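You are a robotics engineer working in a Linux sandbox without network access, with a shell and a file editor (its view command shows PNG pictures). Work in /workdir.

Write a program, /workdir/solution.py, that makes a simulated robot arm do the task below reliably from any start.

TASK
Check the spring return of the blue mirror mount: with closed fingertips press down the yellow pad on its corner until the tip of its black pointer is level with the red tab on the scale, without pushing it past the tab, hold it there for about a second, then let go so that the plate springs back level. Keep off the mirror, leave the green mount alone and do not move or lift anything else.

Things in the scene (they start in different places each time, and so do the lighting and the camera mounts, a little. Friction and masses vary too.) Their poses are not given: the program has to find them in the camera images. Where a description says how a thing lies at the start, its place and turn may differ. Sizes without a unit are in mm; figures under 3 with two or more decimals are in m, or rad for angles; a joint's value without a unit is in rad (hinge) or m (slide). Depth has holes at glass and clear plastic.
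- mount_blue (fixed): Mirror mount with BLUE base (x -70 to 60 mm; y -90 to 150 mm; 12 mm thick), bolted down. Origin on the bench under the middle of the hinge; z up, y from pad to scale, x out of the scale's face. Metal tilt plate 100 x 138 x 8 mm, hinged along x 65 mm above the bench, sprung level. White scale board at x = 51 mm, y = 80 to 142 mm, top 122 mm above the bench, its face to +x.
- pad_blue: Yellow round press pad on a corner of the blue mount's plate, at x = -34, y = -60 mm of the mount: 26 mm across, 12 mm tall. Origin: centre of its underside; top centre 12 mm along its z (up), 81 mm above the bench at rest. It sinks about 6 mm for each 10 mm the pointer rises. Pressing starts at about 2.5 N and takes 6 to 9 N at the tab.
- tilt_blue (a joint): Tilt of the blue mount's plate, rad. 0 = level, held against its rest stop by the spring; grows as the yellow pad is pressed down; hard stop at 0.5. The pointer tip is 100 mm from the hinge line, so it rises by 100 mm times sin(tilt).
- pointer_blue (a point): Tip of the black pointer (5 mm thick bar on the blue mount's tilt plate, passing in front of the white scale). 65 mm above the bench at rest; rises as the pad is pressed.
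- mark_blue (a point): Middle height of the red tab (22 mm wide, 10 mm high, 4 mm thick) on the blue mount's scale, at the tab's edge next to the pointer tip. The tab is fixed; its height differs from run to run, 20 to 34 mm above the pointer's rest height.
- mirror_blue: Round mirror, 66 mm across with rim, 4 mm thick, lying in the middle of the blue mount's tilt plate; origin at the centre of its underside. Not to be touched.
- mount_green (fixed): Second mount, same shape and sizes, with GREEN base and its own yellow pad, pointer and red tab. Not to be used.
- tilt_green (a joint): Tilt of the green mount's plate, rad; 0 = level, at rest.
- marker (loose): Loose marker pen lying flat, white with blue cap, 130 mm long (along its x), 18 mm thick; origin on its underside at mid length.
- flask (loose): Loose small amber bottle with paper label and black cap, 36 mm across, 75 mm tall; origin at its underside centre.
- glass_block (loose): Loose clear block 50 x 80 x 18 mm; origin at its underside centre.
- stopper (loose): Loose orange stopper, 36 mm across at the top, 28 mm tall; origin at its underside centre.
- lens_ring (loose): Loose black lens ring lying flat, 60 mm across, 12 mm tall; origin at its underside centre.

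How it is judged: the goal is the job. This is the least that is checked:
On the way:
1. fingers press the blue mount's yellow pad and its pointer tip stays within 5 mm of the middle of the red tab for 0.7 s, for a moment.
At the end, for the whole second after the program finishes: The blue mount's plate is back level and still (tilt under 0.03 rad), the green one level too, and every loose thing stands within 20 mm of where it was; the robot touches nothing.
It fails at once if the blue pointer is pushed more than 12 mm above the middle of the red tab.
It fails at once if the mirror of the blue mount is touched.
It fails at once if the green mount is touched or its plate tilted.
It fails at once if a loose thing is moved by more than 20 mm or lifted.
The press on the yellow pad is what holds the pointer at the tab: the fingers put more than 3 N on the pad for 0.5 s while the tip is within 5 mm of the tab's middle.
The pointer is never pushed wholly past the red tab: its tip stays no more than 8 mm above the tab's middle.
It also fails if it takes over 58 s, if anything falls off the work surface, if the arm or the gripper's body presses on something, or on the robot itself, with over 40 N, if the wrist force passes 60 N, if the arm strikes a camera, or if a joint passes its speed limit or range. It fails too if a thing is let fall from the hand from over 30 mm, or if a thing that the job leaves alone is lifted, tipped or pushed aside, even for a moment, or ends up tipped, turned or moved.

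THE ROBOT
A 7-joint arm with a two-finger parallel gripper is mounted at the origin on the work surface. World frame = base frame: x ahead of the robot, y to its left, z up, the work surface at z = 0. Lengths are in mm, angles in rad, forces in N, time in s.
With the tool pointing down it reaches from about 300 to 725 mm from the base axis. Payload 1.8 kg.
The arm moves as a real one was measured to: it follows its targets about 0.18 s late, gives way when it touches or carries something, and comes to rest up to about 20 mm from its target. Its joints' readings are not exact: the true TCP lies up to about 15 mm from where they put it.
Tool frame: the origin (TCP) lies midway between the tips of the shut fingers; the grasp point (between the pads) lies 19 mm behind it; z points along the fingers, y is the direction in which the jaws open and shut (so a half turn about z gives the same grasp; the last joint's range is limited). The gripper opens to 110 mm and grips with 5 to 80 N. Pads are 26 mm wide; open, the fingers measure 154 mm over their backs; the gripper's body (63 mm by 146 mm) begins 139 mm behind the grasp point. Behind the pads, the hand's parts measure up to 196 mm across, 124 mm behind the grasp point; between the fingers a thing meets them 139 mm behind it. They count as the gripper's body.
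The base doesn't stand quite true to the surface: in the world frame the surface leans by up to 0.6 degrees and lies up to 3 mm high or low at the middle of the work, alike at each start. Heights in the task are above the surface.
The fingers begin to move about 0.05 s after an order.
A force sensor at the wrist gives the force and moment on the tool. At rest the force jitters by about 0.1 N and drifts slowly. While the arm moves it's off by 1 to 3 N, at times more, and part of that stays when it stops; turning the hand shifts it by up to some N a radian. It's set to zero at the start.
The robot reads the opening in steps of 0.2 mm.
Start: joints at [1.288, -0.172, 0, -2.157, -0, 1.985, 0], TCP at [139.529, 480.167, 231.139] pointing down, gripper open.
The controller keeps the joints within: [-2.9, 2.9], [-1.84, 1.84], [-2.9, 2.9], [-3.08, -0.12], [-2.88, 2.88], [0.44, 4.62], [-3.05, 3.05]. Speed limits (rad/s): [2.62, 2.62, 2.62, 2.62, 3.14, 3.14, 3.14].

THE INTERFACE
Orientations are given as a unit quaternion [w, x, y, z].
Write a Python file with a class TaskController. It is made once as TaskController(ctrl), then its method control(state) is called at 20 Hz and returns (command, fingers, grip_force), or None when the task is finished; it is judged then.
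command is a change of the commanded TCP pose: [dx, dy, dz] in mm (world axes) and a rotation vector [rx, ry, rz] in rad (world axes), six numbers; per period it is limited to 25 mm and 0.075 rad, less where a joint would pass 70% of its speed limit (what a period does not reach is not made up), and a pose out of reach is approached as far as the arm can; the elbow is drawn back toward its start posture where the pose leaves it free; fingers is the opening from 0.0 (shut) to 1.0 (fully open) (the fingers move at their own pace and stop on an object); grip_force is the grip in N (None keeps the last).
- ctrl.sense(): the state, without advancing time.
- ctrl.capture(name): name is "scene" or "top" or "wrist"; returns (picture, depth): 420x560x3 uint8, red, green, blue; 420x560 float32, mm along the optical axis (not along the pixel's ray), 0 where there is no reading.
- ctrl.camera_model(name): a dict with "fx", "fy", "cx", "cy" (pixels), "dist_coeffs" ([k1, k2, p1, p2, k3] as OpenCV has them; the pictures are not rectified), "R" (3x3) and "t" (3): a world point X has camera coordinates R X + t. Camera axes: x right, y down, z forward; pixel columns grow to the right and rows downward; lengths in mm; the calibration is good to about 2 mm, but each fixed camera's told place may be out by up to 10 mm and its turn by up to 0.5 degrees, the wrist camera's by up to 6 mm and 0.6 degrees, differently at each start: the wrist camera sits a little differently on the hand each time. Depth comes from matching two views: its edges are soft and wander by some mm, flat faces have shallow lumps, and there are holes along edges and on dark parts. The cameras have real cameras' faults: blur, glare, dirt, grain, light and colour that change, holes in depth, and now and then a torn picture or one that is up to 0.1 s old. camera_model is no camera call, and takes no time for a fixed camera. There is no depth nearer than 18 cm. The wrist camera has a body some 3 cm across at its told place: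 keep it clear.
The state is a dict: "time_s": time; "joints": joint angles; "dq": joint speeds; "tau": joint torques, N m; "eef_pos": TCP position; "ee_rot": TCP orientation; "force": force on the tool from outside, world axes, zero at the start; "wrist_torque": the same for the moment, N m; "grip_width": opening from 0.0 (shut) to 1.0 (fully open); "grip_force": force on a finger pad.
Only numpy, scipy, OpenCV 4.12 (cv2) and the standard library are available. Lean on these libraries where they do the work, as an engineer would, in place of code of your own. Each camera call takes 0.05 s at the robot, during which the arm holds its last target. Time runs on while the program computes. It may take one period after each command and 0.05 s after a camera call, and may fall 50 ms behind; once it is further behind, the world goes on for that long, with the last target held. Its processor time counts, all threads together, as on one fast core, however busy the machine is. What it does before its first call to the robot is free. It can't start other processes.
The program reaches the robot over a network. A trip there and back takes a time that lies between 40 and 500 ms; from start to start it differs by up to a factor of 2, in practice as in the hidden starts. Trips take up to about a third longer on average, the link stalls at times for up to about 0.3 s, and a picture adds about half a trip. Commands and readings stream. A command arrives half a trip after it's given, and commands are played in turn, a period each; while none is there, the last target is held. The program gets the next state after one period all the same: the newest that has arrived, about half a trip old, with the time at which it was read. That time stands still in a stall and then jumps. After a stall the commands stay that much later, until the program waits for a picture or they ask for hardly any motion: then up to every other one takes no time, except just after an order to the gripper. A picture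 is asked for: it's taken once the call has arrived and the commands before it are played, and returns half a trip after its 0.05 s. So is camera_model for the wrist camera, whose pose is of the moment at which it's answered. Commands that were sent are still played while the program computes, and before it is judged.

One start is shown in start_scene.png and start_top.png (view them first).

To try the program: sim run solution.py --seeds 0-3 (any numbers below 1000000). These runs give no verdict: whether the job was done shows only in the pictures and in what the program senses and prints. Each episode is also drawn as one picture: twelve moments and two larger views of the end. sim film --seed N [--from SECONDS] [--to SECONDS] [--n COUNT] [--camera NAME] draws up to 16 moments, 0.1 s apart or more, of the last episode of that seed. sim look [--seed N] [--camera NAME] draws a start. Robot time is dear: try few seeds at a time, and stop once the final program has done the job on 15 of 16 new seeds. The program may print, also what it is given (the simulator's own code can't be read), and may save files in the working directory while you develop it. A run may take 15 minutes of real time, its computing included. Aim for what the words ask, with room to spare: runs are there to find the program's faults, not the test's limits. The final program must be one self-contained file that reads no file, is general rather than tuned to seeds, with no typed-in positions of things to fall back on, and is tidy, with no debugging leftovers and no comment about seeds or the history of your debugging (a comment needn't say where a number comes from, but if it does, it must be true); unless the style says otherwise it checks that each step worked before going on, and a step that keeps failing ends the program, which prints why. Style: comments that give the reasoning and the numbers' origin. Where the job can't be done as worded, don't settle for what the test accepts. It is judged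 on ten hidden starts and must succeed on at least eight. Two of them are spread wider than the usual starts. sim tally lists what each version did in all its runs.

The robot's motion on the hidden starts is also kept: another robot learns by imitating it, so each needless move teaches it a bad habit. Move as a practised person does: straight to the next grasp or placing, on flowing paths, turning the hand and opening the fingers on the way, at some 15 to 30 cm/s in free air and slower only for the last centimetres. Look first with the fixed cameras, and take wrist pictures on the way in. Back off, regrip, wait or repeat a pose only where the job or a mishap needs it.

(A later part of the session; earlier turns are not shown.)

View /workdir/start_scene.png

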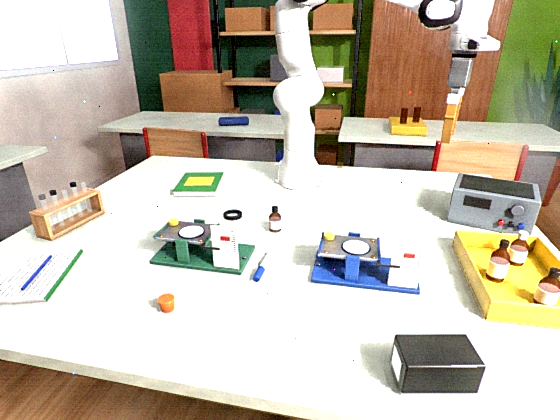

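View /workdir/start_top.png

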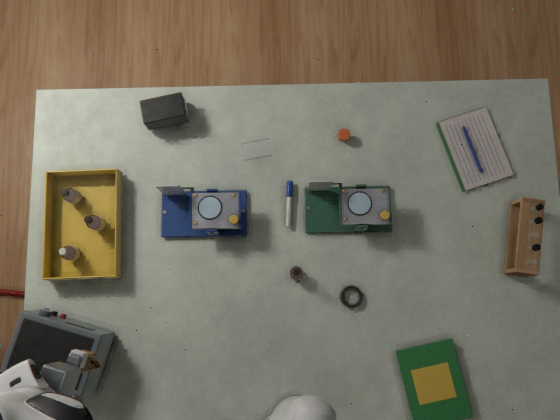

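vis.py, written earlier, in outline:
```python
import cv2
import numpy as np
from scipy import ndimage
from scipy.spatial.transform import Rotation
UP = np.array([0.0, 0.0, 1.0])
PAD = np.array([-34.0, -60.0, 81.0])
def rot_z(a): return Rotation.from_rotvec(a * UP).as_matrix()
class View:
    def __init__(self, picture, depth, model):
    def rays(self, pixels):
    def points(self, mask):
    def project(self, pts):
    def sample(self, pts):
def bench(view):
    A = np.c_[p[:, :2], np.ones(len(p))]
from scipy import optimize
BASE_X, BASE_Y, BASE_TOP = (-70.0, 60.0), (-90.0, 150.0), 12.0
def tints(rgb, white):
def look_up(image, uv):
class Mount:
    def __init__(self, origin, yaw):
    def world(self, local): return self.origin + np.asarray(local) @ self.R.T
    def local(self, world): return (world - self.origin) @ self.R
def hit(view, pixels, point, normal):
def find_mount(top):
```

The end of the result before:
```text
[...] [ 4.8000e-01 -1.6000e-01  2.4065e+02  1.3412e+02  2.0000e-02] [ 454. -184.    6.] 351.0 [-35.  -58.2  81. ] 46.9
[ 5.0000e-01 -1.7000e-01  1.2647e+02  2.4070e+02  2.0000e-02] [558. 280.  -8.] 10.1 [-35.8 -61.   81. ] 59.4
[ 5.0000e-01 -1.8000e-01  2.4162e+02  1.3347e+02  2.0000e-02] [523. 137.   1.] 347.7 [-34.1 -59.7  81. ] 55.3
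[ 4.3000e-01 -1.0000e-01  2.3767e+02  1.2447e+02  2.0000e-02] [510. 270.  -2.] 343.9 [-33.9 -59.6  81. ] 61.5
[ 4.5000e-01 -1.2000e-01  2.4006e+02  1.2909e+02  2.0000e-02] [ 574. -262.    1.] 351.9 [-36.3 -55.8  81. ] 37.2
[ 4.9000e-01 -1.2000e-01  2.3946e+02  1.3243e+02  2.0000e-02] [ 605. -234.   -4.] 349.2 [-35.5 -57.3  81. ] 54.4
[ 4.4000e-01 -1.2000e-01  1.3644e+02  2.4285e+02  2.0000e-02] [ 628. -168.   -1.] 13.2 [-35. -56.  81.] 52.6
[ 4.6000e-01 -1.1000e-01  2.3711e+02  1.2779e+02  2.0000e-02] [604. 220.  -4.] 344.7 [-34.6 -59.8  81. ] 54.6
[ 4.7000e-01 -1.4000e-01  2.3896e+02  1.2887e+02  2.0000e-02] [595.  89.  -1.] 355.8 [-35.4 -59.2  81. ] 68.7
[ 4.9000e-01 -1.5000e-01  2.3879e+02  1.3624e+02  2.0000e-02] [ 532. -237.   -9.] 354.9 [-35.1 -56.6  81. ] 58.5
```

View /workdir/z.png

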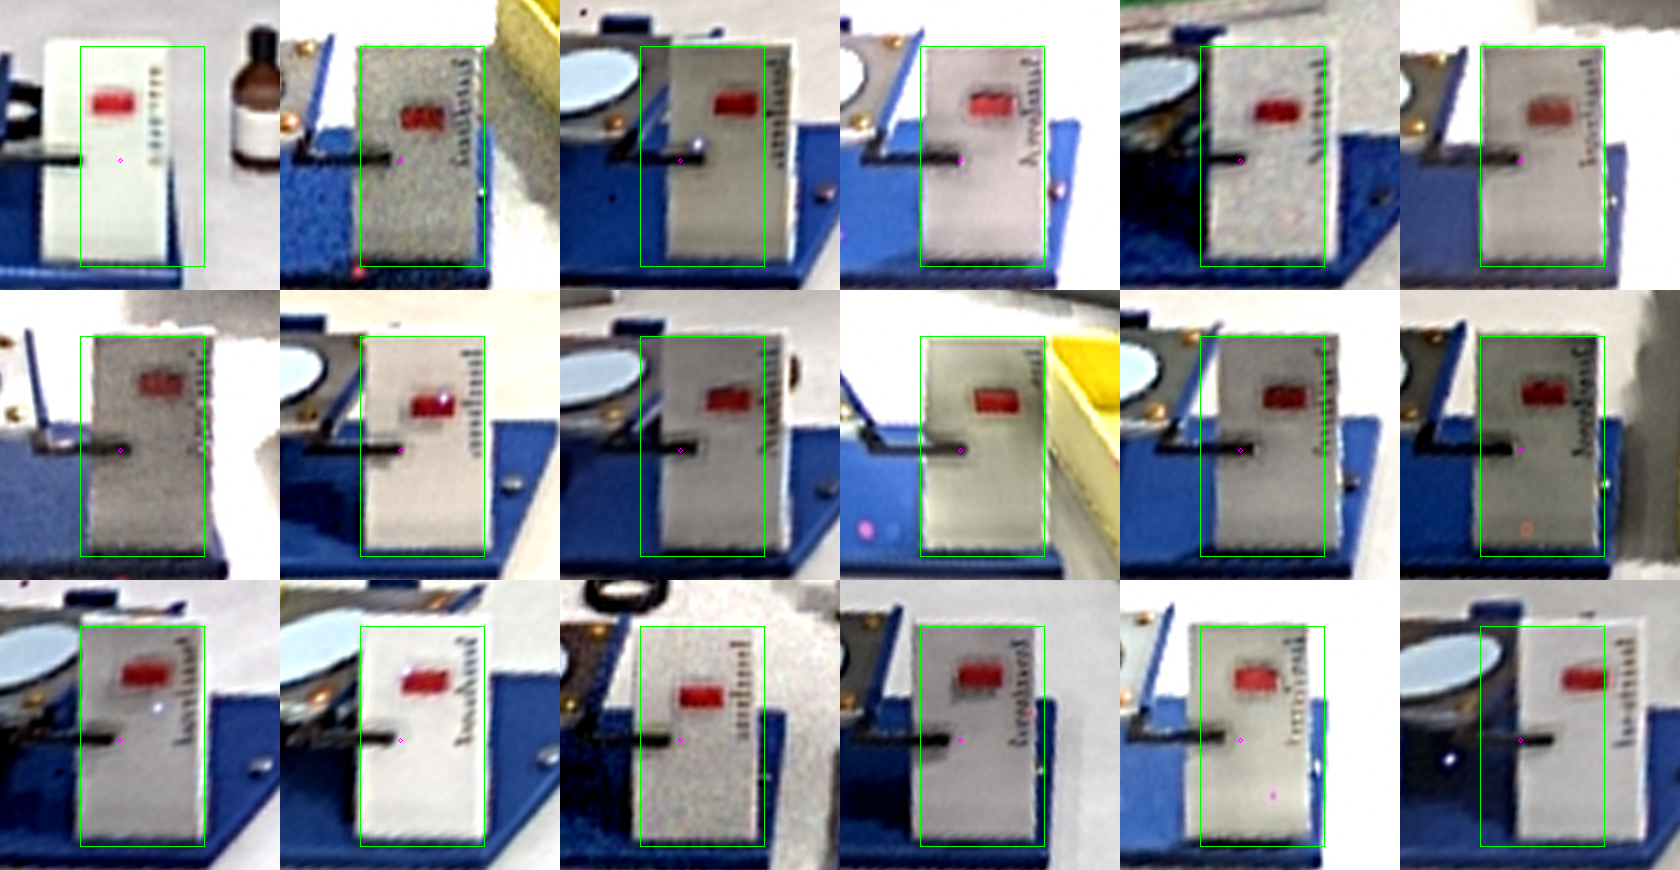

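```bash
cd /workdir; (cat vis.py; cat <<'E'
import pickle,time
class TaskController:
    def __init__(s, ctrl):
        s.c=ctrl; s.g=None; s.log=[]; s.pics=[]
    def control(s, st):
        s.st=st
        if s.g is None: s.g=s.job()
        r=next(s.g,None)
        s.log.append((st,s.p.copy()))
        if r is None:
            f='d/e_%d.pkl'%(time.time()*1e6);print(f);pickle.dump((s.log,s.pics,s.m.origin,s.m.yaw),open(f,'wb'))
        return r
    def pic(s,n):
        a=s.c.capture(n);st=s.c.sense();m=s.c.camera_model(n);s.pics.append((n,a,m,st,len(s.log)));return View(*a,m)
    def go(s,p,T,R=None):
        p0=s.p.copy();n=int(T*20);rv=np.zeros(3) if R is None else (R*s.R.inv()).as_rotvec();a0=0
        for i in range(1,n+1):
            u=i/n;a=u*u*(3-2*u);d=p0+(p-p0)*a-s.p;s.p=s.p+d
            yield np.r_[d,rv*(a-a0)],0.,20.
            a0=a
        if R is not None:s.R=R
    def job(s):
        s.p=s.st['eef_pos'].copy();s.R=Rotation.from_quat(s.st['ee_rot'],scalar_first=True)
        top=s.pic('top');s.pic('scene');s.pic('wrist')
        m=s.m=find_mount(top)[0][-1]; m.origin[2]=0
        R=Rotation.from_matrix(m.R@np.diag([1,-1,-1.]))
        yield from s.go(m.world(PAD+[-30,0,75]),3,R)
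        s.pic('wrist')
        yield from s.go(s.p,.5)
        w=s.pic('wrist')
        _,yel,_=tints(w.rgb,np.array([128.,128,128]))
        p,c=w.points((yel>.3)&(w.rgb[...,1]>.8*w.rgb[...,0])&(w.depth>255))
        pad=np.median(p,0);print('pad',pad,m.world(PAD),'err',s.st['eef_pos']-s.p)
        yield from s.go(pad+[0,0,20]-(s.st['eef_pos']-s.p),1.)
        yield from s.go(s.p,.5)
        s.pic('wrist');f0=s.st['force']
        print('err',s.st['eef_pos']-s.p,s.st['eef_pos']-pad)
        for i in range(80):
            s.p=s.p+[0,0,-.6];yield np.array([0,0,-.6,0,0,0]),0.,20.
            if s.st['force'][2]-f0[2]>2:break
        for k in range(6):
            yield from s.go(s.p,.5);s.pic('scene')
            if s.st['force'][2]-f0[2]>6.5:break
            yield from s.go(s.p-[0,0,3],.3)
        s.pic('wrist')
        yield from s.go(s.p+[0,0,60],1.2)
        yield from s.go(s.p,.4);s.pic('scene')
E
) > exp.py; sim run exp.py --seeds 3-4
```

```text
seed 3: ran (19.77 s)
  peaks (forces smoothed over 0.04 s; joint_speed as a share of its limit): {'wrist_N': 5.64, 'joint_speed': 0.41}
  printed:
    pad [ 581.59650034 -330.86115937   92.86976689] [ 584.25506617 -329.71632848   81.        ] err [-1.33109046  2.20761711 -5.29332311]
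    err [-5.96899265  8.49268241 -3.67395391] [-4.63790219  6.2850653  21.6193692 ]
    d/e_1799217364954307.pkl
seed 4: ran (19.32 s)
  peaks (forces smoothed over 0.04 s; joint_speed as a share of its limit): {'wrist_N': 6.94, 'joint_speed': 0.14}
  printed:
    pad [547.26060551 133.09066712  83.57571777] [531.82943922 140.61514497  81.        ] err [-6.7641583  -4.65540582 -2.1260809 ]
    err [-7.25633122 -4.42075816 -2.92985012] [-0.49217291  0.23464766 19.19623078]
    d/e_1799217365260786.pkl
seed 3 drawn, picture: /workdir/pics/film_20_3.png
seed 4 drawn, picture: /workdir/pics/film_20_4.png
2 run
```

```bash
cd /workdir; cat > t2.py <<'E'
from vis import *
import pickle,glob
import matplotlib; matplotlib.use('Agg'); import matplotlib.pyplot as plt
fs=sorted(glob.glob('d/e_*'));fig,ax=plt.subplots(4,2,figsize=(18,14));rows=[]
for j,f in enumerate(fs):
    log,pics,o,yaw=pickle.load(open(f,'rb'))
    t=np.array([l[0]['time_s'] for l in log]);P=np.array([l[0]['eef_pos'] for l in log]);C=np.array([l[1] for l in log]);F=np.array([l[0]['force'] for l in log])
    ax[0,j].plot(t,np.clip(P-C,-20,20),'.-');k=t>5.5;ax[1,j].plot(t[k],P[k,2],'.-',t[k],C[k,2],'.-');ax[2,j].plot(t,F,'.-');ax[3,j].plot(t[k],P[k,:2]-P[k,:2][-40],t[k],C[k,:2]-P[k,:2][-40],'--')
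    for a in ax[:,j]:a.grid()
    rows.append(np.hstack([p[1][0][...,::-1] for p in pics if p[0]=='wrist'][2:]))
    print([(p[0],round(p[3]['time_s'],2)) for p in pics])
plt.tight_layout();plt.savefig('z2.png');cv2.imwrite('z.png',np.vstack(rows))
E
python3 t2.py
```

View /workdir/z.png

View /workdir/z2.png

View /workdir/pics/film_20_3.png

```text
Traceback (most recent call last):
  File "/workdir/t2.py", line 3, in <module>
    import matplotlib; matplotlib.use('Agg'); import matplotlib.pyplot as plt
    ^^^^^^^^^^^^^^^^^
ModuleNotFoundError: No module named 'matplotlib'
```

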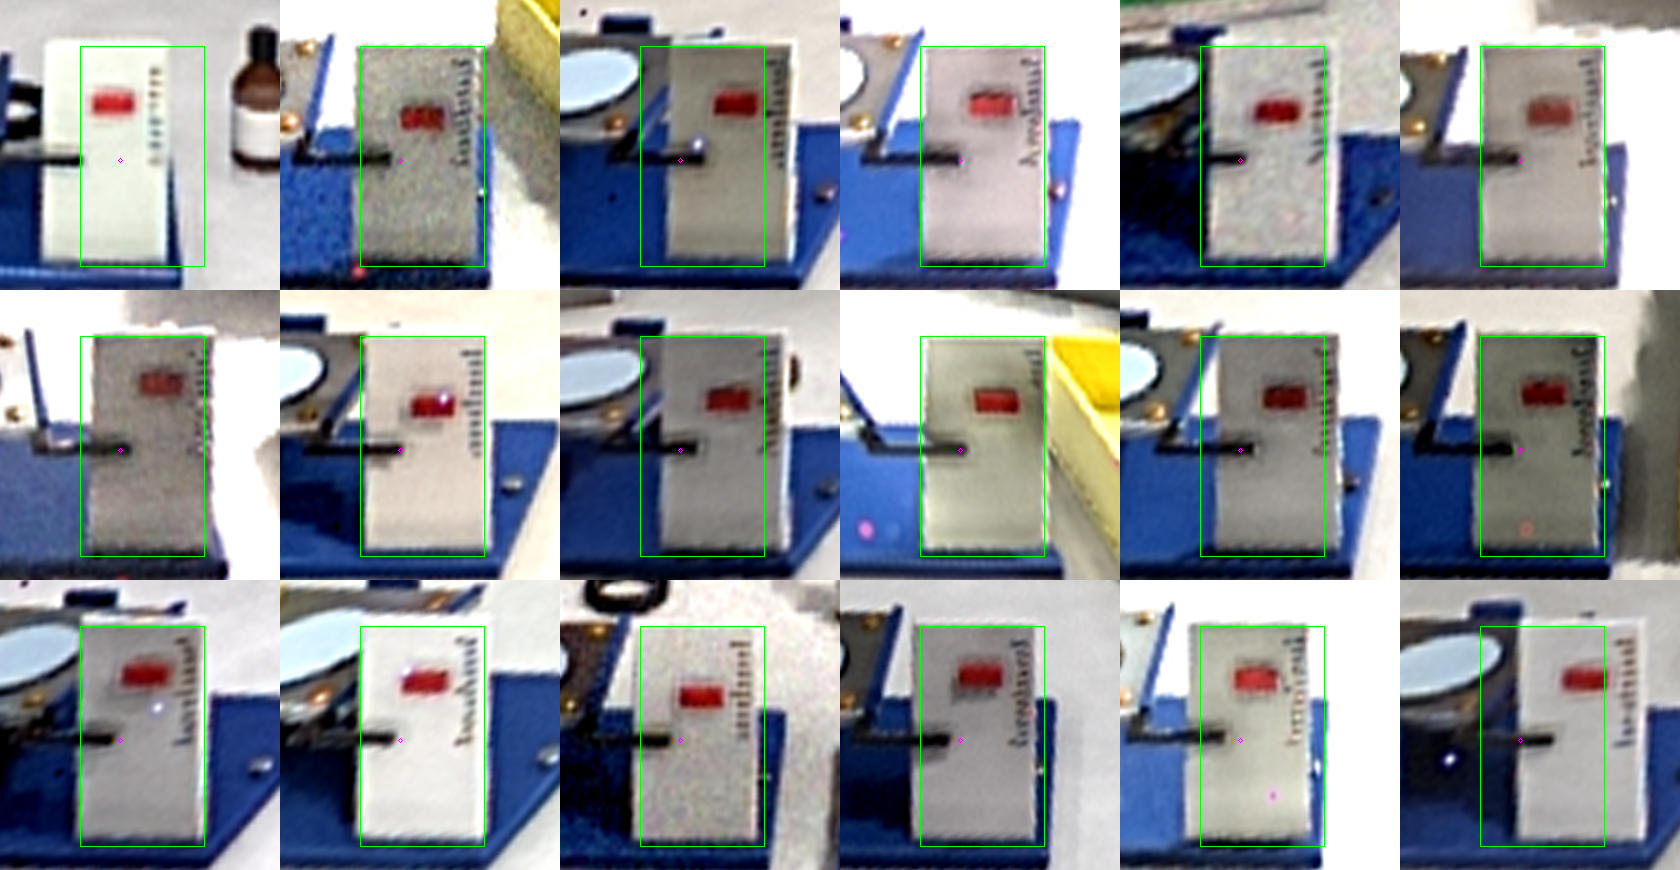

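```text
The path /workdir/z2.png does not exist. Please provide a valid path.
```

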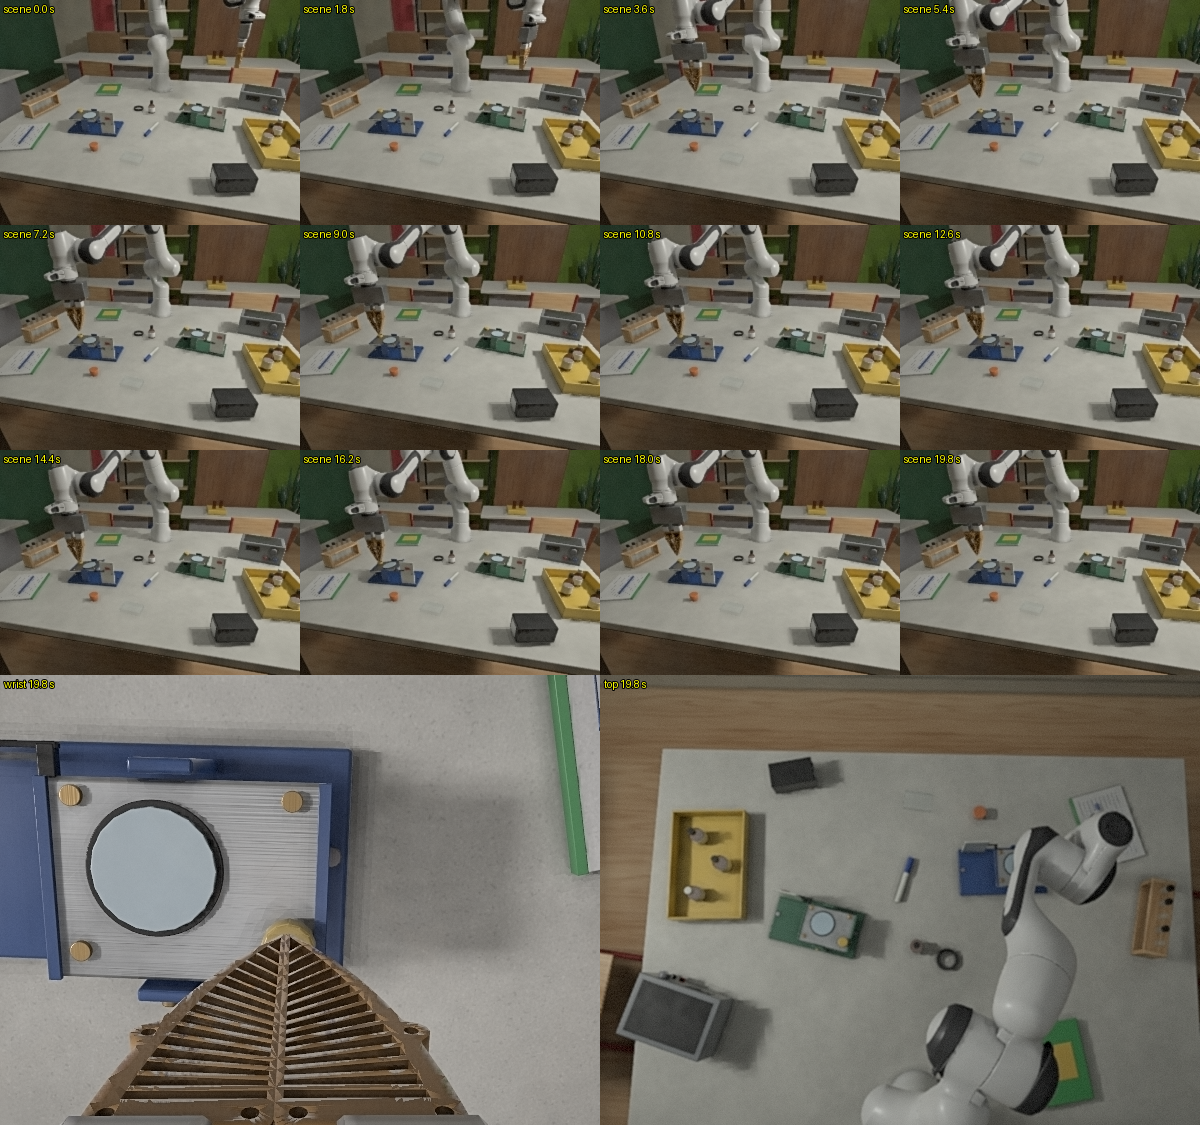

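```bash
cd /workdir; cat > pl.py <<'E'
import cv2,numpy as np
COL=[(0,0,220),(0,160,0),(220,0,0),(0,0,0),(200,0,200),(0,160,200)]
def plot(t,Y,title='',w=850,h=300):
    im=np.full((h,w,3),255,'u1');Y=np.asarray(Y).reshape(len(t),-1);lo,hi=Y.min(),Y.max()+1e-6
    X=lambda a:(45+(a-t[0])/(t[-1]-t[0])*(w-50));V=lambda a:(h-18-(a-lo)/(hi-lo)*(h-30))
    st=min(s for s in(.01,.05,.2,.5,1,2,5,10,20,50,100,200) if (hi-lo)/s<12)
    for y in np.arange(np.ceil(lo/st)*st,hi,st):cv2.line(im,(45,int(V(y))),(w,int(V(y))),(220,)*3);cv2.putText(im,'%g'%round(y,2),(0,int(V(y))+4),0,.4,0)
    for x in np.arange(np.ceil(t[0]),t[-1]):cv2.line(im,(int(X(x)),0),(int(X(x)),h-18),(220,)*3);cv2.putText(im,'%d'%x,(int(X(x))-4,h-4),0,.4,0)
    for i in range(Y.shape[1]):
        p=np.c_[X(t),V(Y[:,i])].astype('i4');cv2.polylines(im,[p],False,COL[i],1,cv2.LINE_AA)
        for q in p:cv2.circle(im,tuple(map(int,q)),1,COL[i])
    cv2.putText(im,title,(60,14),0,.5,0);return im
E
cat > t2.py <<'E'
from vis import *
from pl import plot
import pickle,glob
fs=sorted(glob.glob('d/e_*'));rows=[];cols=[]
for j,f in enumerate(fs):
    log,pics,o,yaw=pickle.load(open(f,'rb'))
    t=np.array([l[0]['time_s'] for l in log]);P=np.array([l[0]['eef_pos'] for l in log]);C=np.array([l[1] for l in log]);F=np.array([l[0]['force'] for l in log])
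    k=t>5.5
    cols.append(np.vstack([plot(t,np.clip(P-C,-20,20),'err'),plot(t[k],np.c_[P[k,2],C[k,2]],'z'),plot(t,F,'F'),plot(t[k],np.c_[P[k,:2]-P[k,:2][-40],C[k,:2]-P[k,:2][-40]],'xy')]))
    rows.append(np.hstack([p[1][0][...,::-1] for p in pics if p[0]=='wrist'][2:]))
    rows.append(np.hstack([cv2.applyColorMap(np.clip(p[1][1]-150,0,255).astype('u1'),cv2.COLORMAP_TURBO) for p in pics if p[0]=='wrist'][2:]))
    print([(p[0],round(p[3]['time_s'],2)) for p in pics])
cv2.imwrite('z2.png',np.hstack(cols));cv2.imwrite('z.png',np.vstack(rows))
E
python3 t2.py
```

View /workdir/z.png

View /workdir/z2.png

```text
[('top', 0.17), ('scene', 0.4), ('wrist', 0.66), ('wrist', 4.04), ('wrist', 4.96), ('wrist', 6.85), ('scene', 10.48), ('scene', 11.58), ('scene', 12.65), ('scene', 13.73), ('scene', 14.78), ('scene', 15.82), ('wrist', 16.37), ('scene', 18.39)]
[('top', 0.2), ('scene', 0.46), ('wrist', 0.69), ('wrist', 4.24), ('wrist', 5.12), ('wrist', 7.03), ('scene', 9.93), ('scene', 10.98), ('scene', 12.04), ('scene', 13.15), ('scene', 14.22), ('scene', 15.29), ('wrist', 15.87), ('scene', 17.94)]
```

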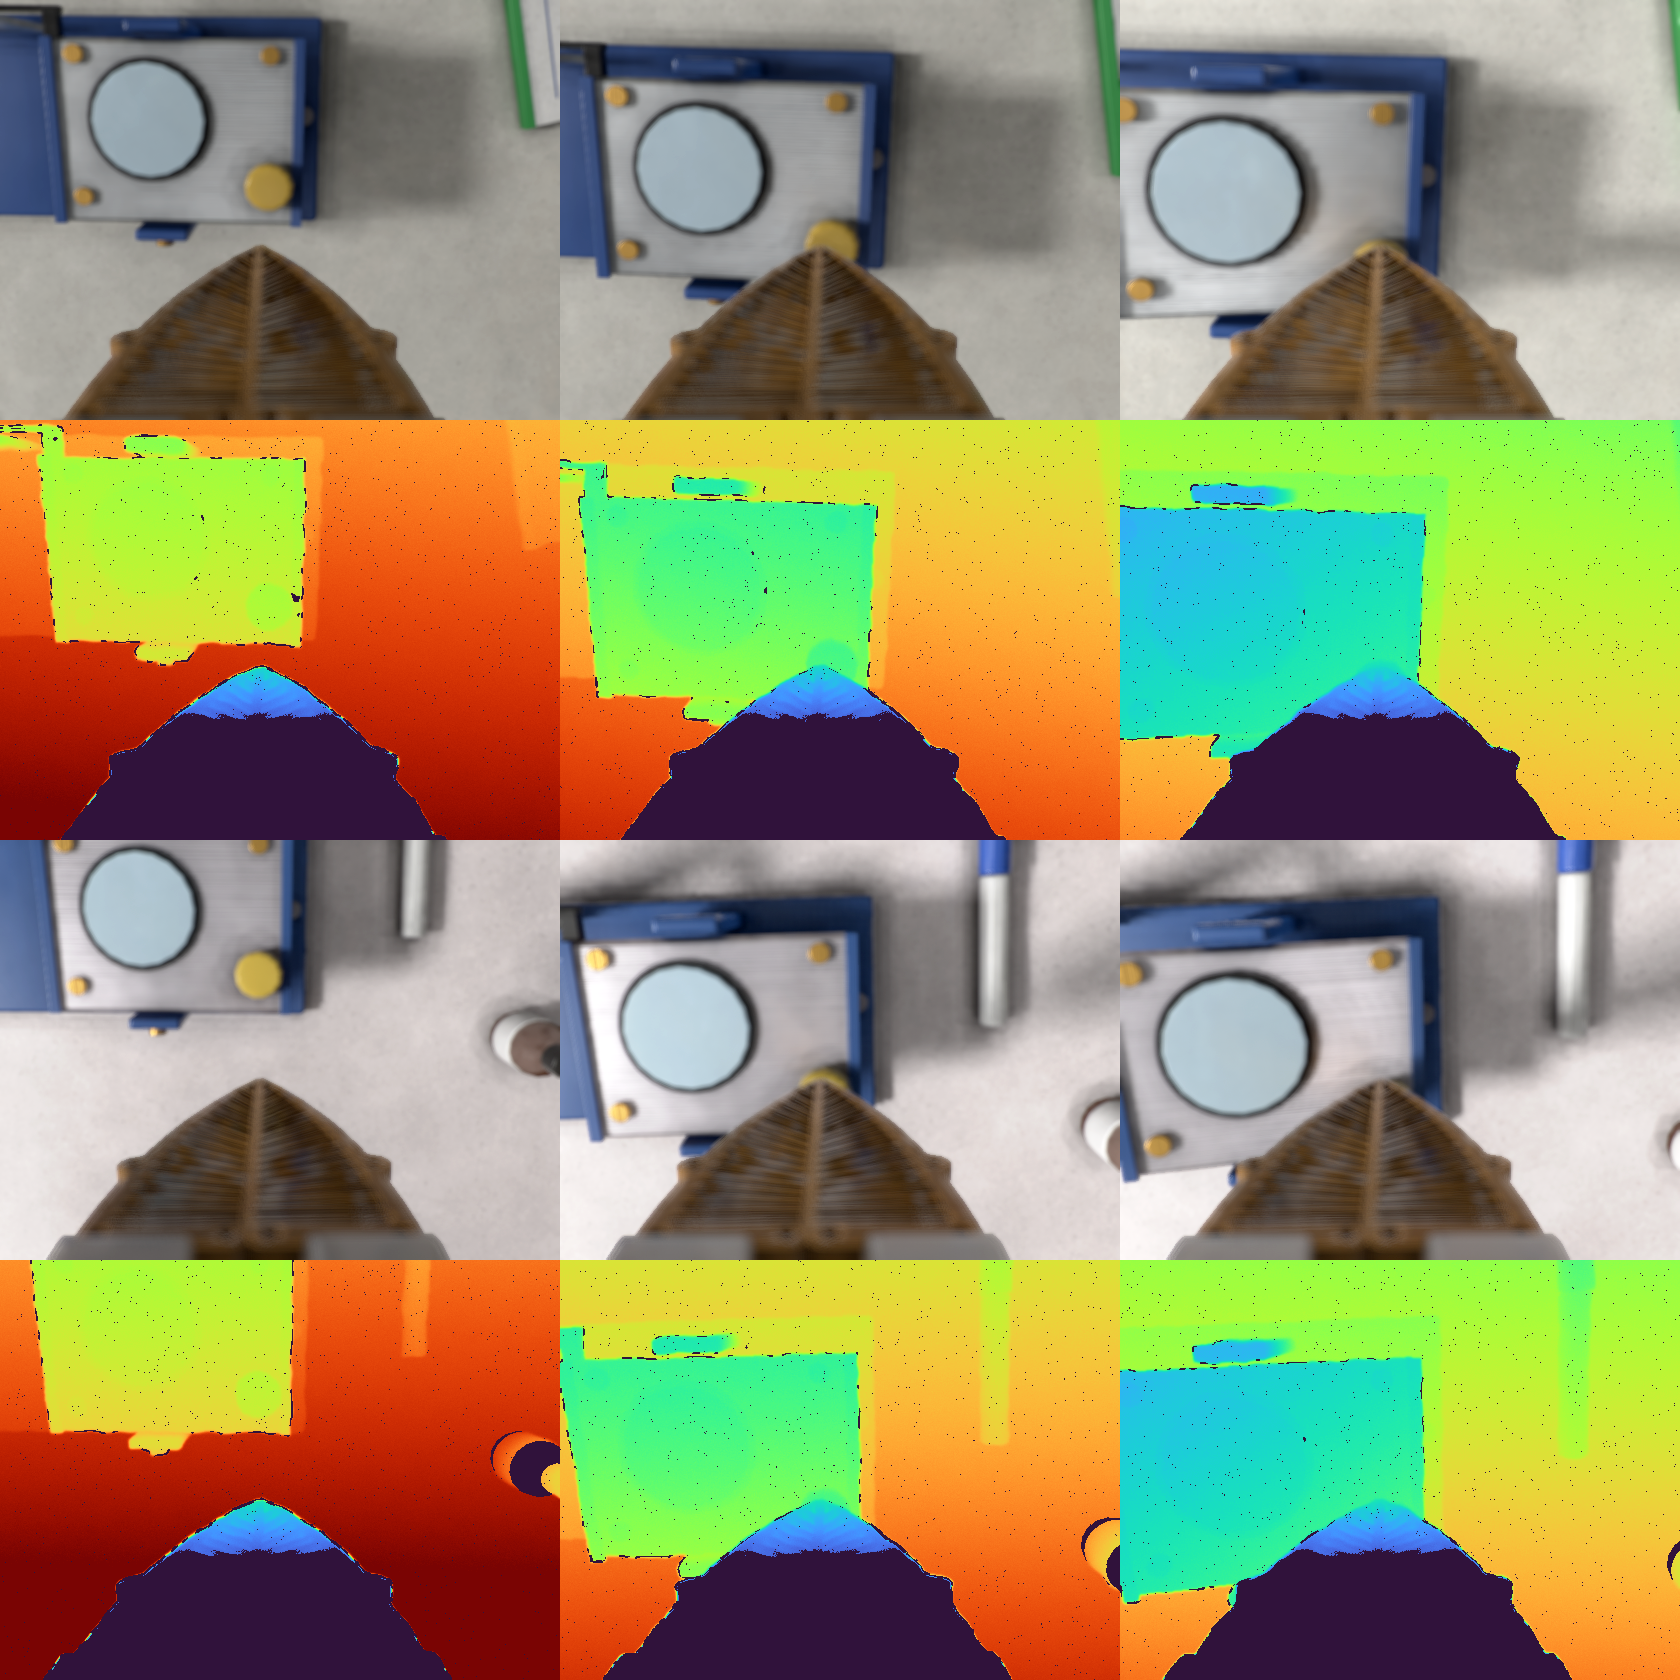

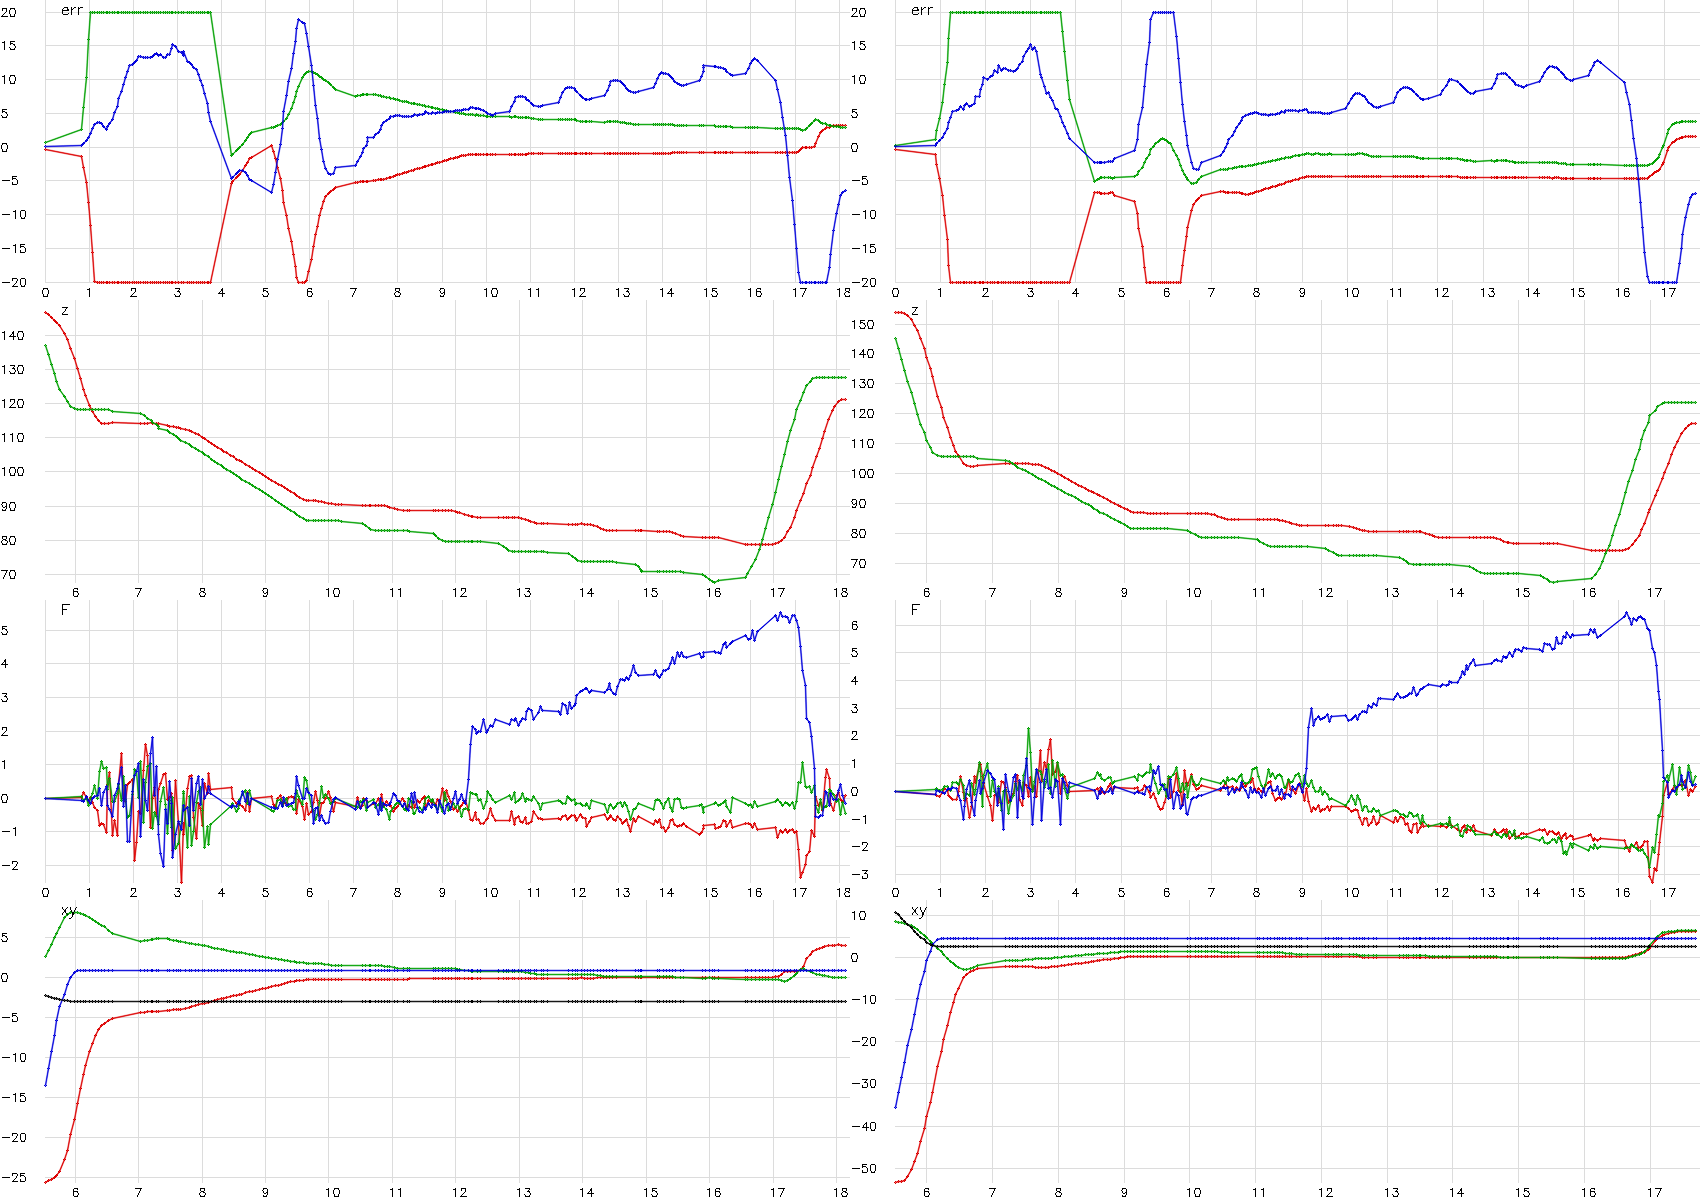

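```bash
cd /workdir; cat > t3.py <<'E'
from vis import *
import pickle,glob
np.set_printoptions(precision=1,suppress=True)
ims=[]
for f in sorted(glob.glob('d/e_*')):
    log,pics,o,yaw=pickle.load(open(f,'rb'));m=Mount(o,yaw)
    W=[p for p in pics if p[0]=='wrist']
    for p in W[1:4]:
        v=View(*p[1],p[2]);st=p[3];R=Rotation.from_quat(st['ee_rot'],scalar_first=True).as_matrix()
        print('cam in tool',R.T@(v.eye-st['eef_pos']),'width',st['grip_width'],'tilt',R[:,2]*57.3)
    p=W[2];v=View(*p[1],p[2]);st=p[3];R=Rotation.from_quat(st['ee_rot'],scalar_first=True).as_matrix()
    P,c=v.points(v.depth<262);L=(P-st['eef_pos'])@R
    for z in range(-55,15,5):
        k=(L[:,2]>z)&(L[:,2]<z+5)&(abs(L[:,1])<40)
        if k.sum()>3:print(z,k.sum(),np.percentile(L[k,0],[10,50,90]),np.percentile(L[k,1],[3,50,97]))
    im=np.zeros((600,1200,3),'u1')
    for l,cc in zip(L,c):
        cv2.circle(im,(int(300+l[1]*6),int(450+l[2]*6)),1,cc[::-1].astype(float)*1.5);cv2.circle(im,(int(900+l[0]*6),int(450+l[2]*6)),1,cc[::-1].astype(float)*1.5)
    cv2.line(im,(0,450),(1200,450),(0,255,0));cv2.line(im,(300,0),(300,600),(0,255,0));cv2.line(im,(900,0),(900,600),(0,255,0));ims.append(im)
    F=np.array([l[0]['force'][2] for l in log]);i=np.argmax((F>1.5)&(np.arange(len(F))>120));print('contact',log[i][0]['eef_pos'])
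    P,c=v.points(v.depth>262);L=m.local(P);k=(c.max(1)<45)&(L[:,2]>55)&(L[:,1]>72)
    if k.any():print('pointer',np.percentile(L[k],[5,50,95],axis=0))
cv2.imwrite('z.png',np.vstack(ims))
E
python3 t3.py
```

View /workdir/z.png

```text
cam in tool [  86.9    9.7 -219.7] width 0.004524886877828055 tilt [  0.3  -1.1 -57.3]
cam in tool [  84.2    6.2 -220.8] width 0.004524886877828055 tilt [  0.6   0.2 -57.3]
cam in tool [  84.1    6.  -221. ] width 0.004524886877828055 tilt [ -0.1   0.9 -57.3]
-55 598 [10.4 11.5 12.3] [-22.8   0.7  25.2]
-50 782 [10.3 11.4 12.2] [-21.6   1.   23. ]
-45 712 [10.2 11.5 12.3] [-20.4   1.3  20.8]
-40 546 [10.  11.5 12.5] [-18.5   1.2  21.1]
-35 542 [ 9.8 11.6 12.6] [-18.2   1.4  18.6]
-30 398 [10.  11.6 12.7] [-16.    0.7  17.1]
-25 293 [ 9.4 11.5 12.6] [-17.2  -0.9  13.2]
-20 260 [ 9.4 11.4 12.4] [-15.7  -0.2  16.6]
-15 149 [ 2.6 11.  12.2] [-27.4   0.   22.4]
-10 118 [ 8.6 11.  11.9] [-11.7   1.5  13. ]
-5 30 [-3.5  8.8 11.1] [-27.3  -0.8  26.1]
0 26 [-4.6  4.8  9.6] [-26.3   1.7  28.5]
5 18 [-5.4  5.7  7.9] [-27.1  -3.4  16.6]
10 16 [-11.9   3.1   6.2] [-30.2  -2.3  35.9]
contact [ 581.8 -328.3   91.6]
pointer [[53.  72.7 70.6]
 [54.  76.8 73.4]
 [54.4 79.4 75.2]]
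cam in tool [  83.9    5.3 -221.3] width 0.004524886877828055 tilt [ -0.1  -0.6 -57.3]
cam in tool [  84.     5.8 -221.2] width 0.004524886877828055 tilt [ -0.   -0.7 -57.3]
cam in tool [  84.1    6.  -221.1] width 0.004524886877828055 tilt [ -0.   -1.  -57.3]
-55 674 [11.6 12.6 13.4] [-25.8  -0.3  25.9]
-50 785 [11.6 12.6 13.3] [-24.   -1.6  24.6]
-45 709 [11.3 12.5 13.3] [-22.9   1.   23.4]
-40 616 [11.2 12.3 13.2] [-20.3   2.5  23.1]
-35 505 [11.  12.3 13.2] [-21.3   0.4  19.7]
-30 466 [10.9 12.3 13.2] [-18.6   0.6  17.6]
-25 367 [10.5 12.2 13.2] [-20.6  -0.4  17.4]
-20 299 [10.4 12.3 13.4] [-17.8   0.4  18.2]
-15 275 [10.3 12.1 13.2] [-15.8  -0.2  13.7]
-10 135 [ 7.9 12.2 13.2] [-17.9   0.1  20.9]
-5 129 [ 7.3 11.8 12.8] [-26.6  -0.   13.6]
0 43 [-2.8  9.8 12.5] [-31.6  -0.5  27.7]
5 29 [-1.1  8.7 11.2] [-29.3   0.7  22.8]
10 16 [-6.2  2.8  9. ] [-34.7   1.4  22.5]
contact [549.7 136.7  86.8]
```

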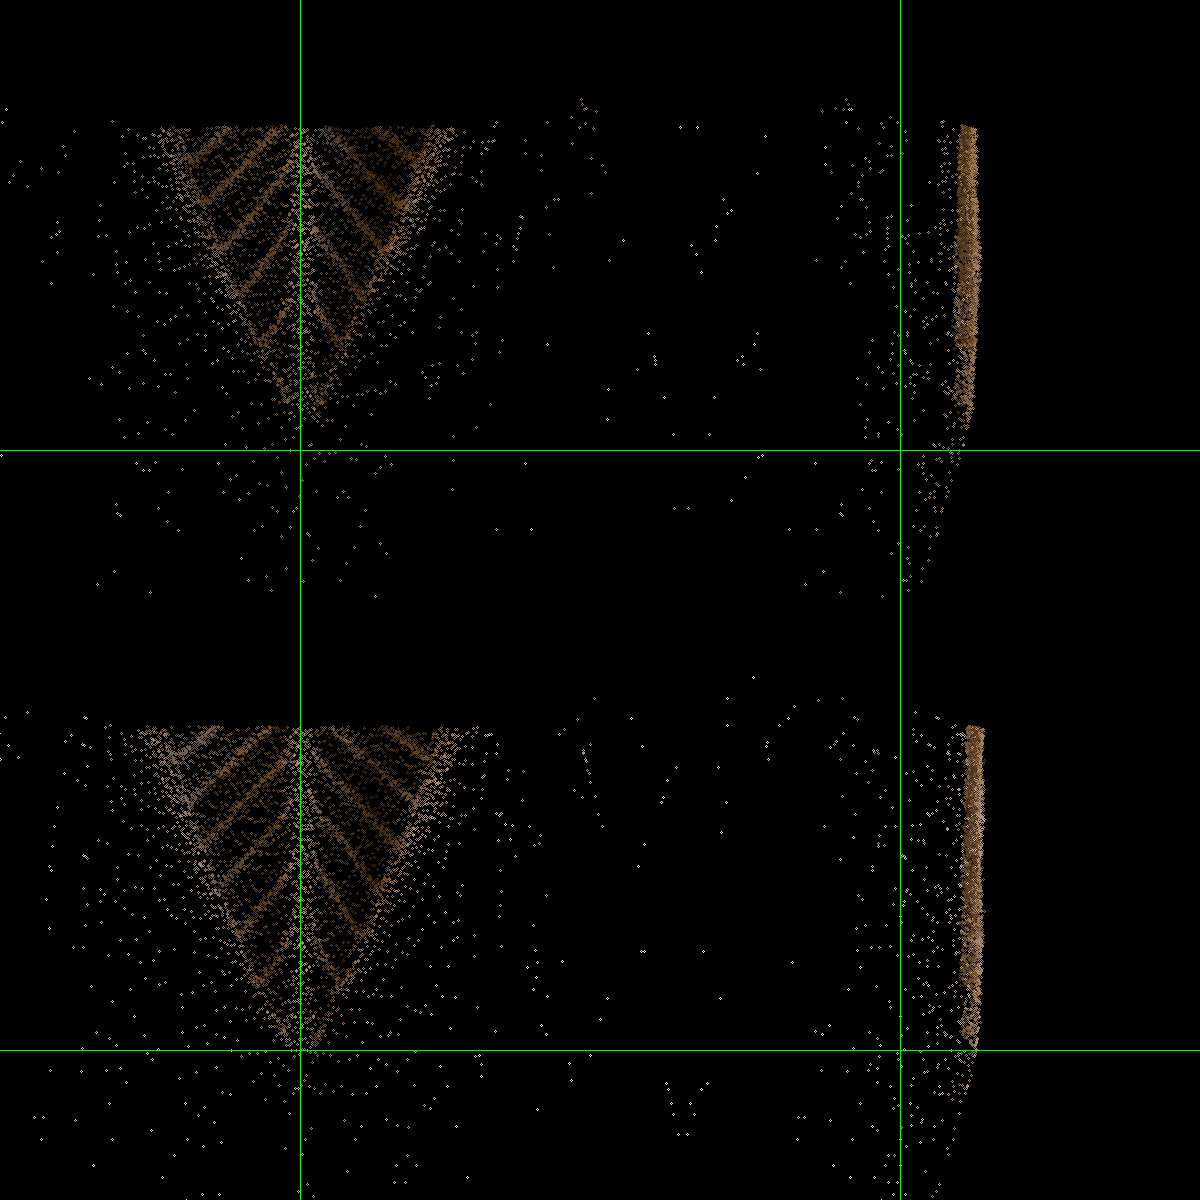

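```bash
cd /workdir; python3 - <<'E'
s=open('exp.py').read()
s=s[:s.index("        yield from s.go(m.world(PAD+[-30")]+'''        yield from s.go(m.world([25,105,175]),2.5,R)
        yield from s.go(s.p,.6)
        s.pic('wrist');s.pic('wrist');s.pic('scene')
'''
open('exp2.py','w').write(s.replace('d/e_','d/g_'))
E
sim run exp2.py --seeds 4; cat > t4.py <<'E'
from vis import *
import pickle,glob
np.set_printoptions(precision=1,suppress=True)
log,pics,o,yaw=pickle.load(open(sorted(glob.glob('d/g_*'))[-1],'rb'));m=Mount(o,yaw)
p=pics[-2];v=View(*p[1],p[2]);P,c=v.points(v.depth>0);L=m.local(P)
k=(L[:,0]>30)&(L[:,0]<100)&(L[:,1]>65)&(L[:,1]<170)&(L[:,2]<140)
im=np.full((1100,1500,3),(60,90,60),'u1')
for l,cc in zip(L[k],c[k]):
    cv2.circle(im,(int((l[0]-30)*8),int(1100-l[2]*8)),1,cc[::-1].astype(float));cv2.circle(im,(int(600+(l[1]-65)*8),int(1100-l[2]*8)),1,cc[::-1].astype(float))
for x in range(30,100,10):cv2.putText(im,str(x),((x-30)*8,20),0,.5,(255,255,255));cv2.line(im,((x-30)*8,0),((x-30)*8,1100),(0,140,0))
cv2.imwrite('z.png',im);cv2.imwrite('z2.png',cv2.resize(p[1][0][...,::-1],None,fx=2,fy=2));print(m.local(v.eye))
E
python3 t4.py
```

View /workdir/z.png

View /workdir/z2.png

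```text
seed 4: ran (6.5 s)
  peaks (forces smoothed over 0.04 s; joint_speed as a share of its limit): {'wrist_N': 0.98, 'joint_speed': 0.23}
  printed:
    d/g_1799217526981625.pkl
seed 4 drawn, picture: /workdir/pics/film_21_4.png
1 run
[105.7  99.8 391.6]
```

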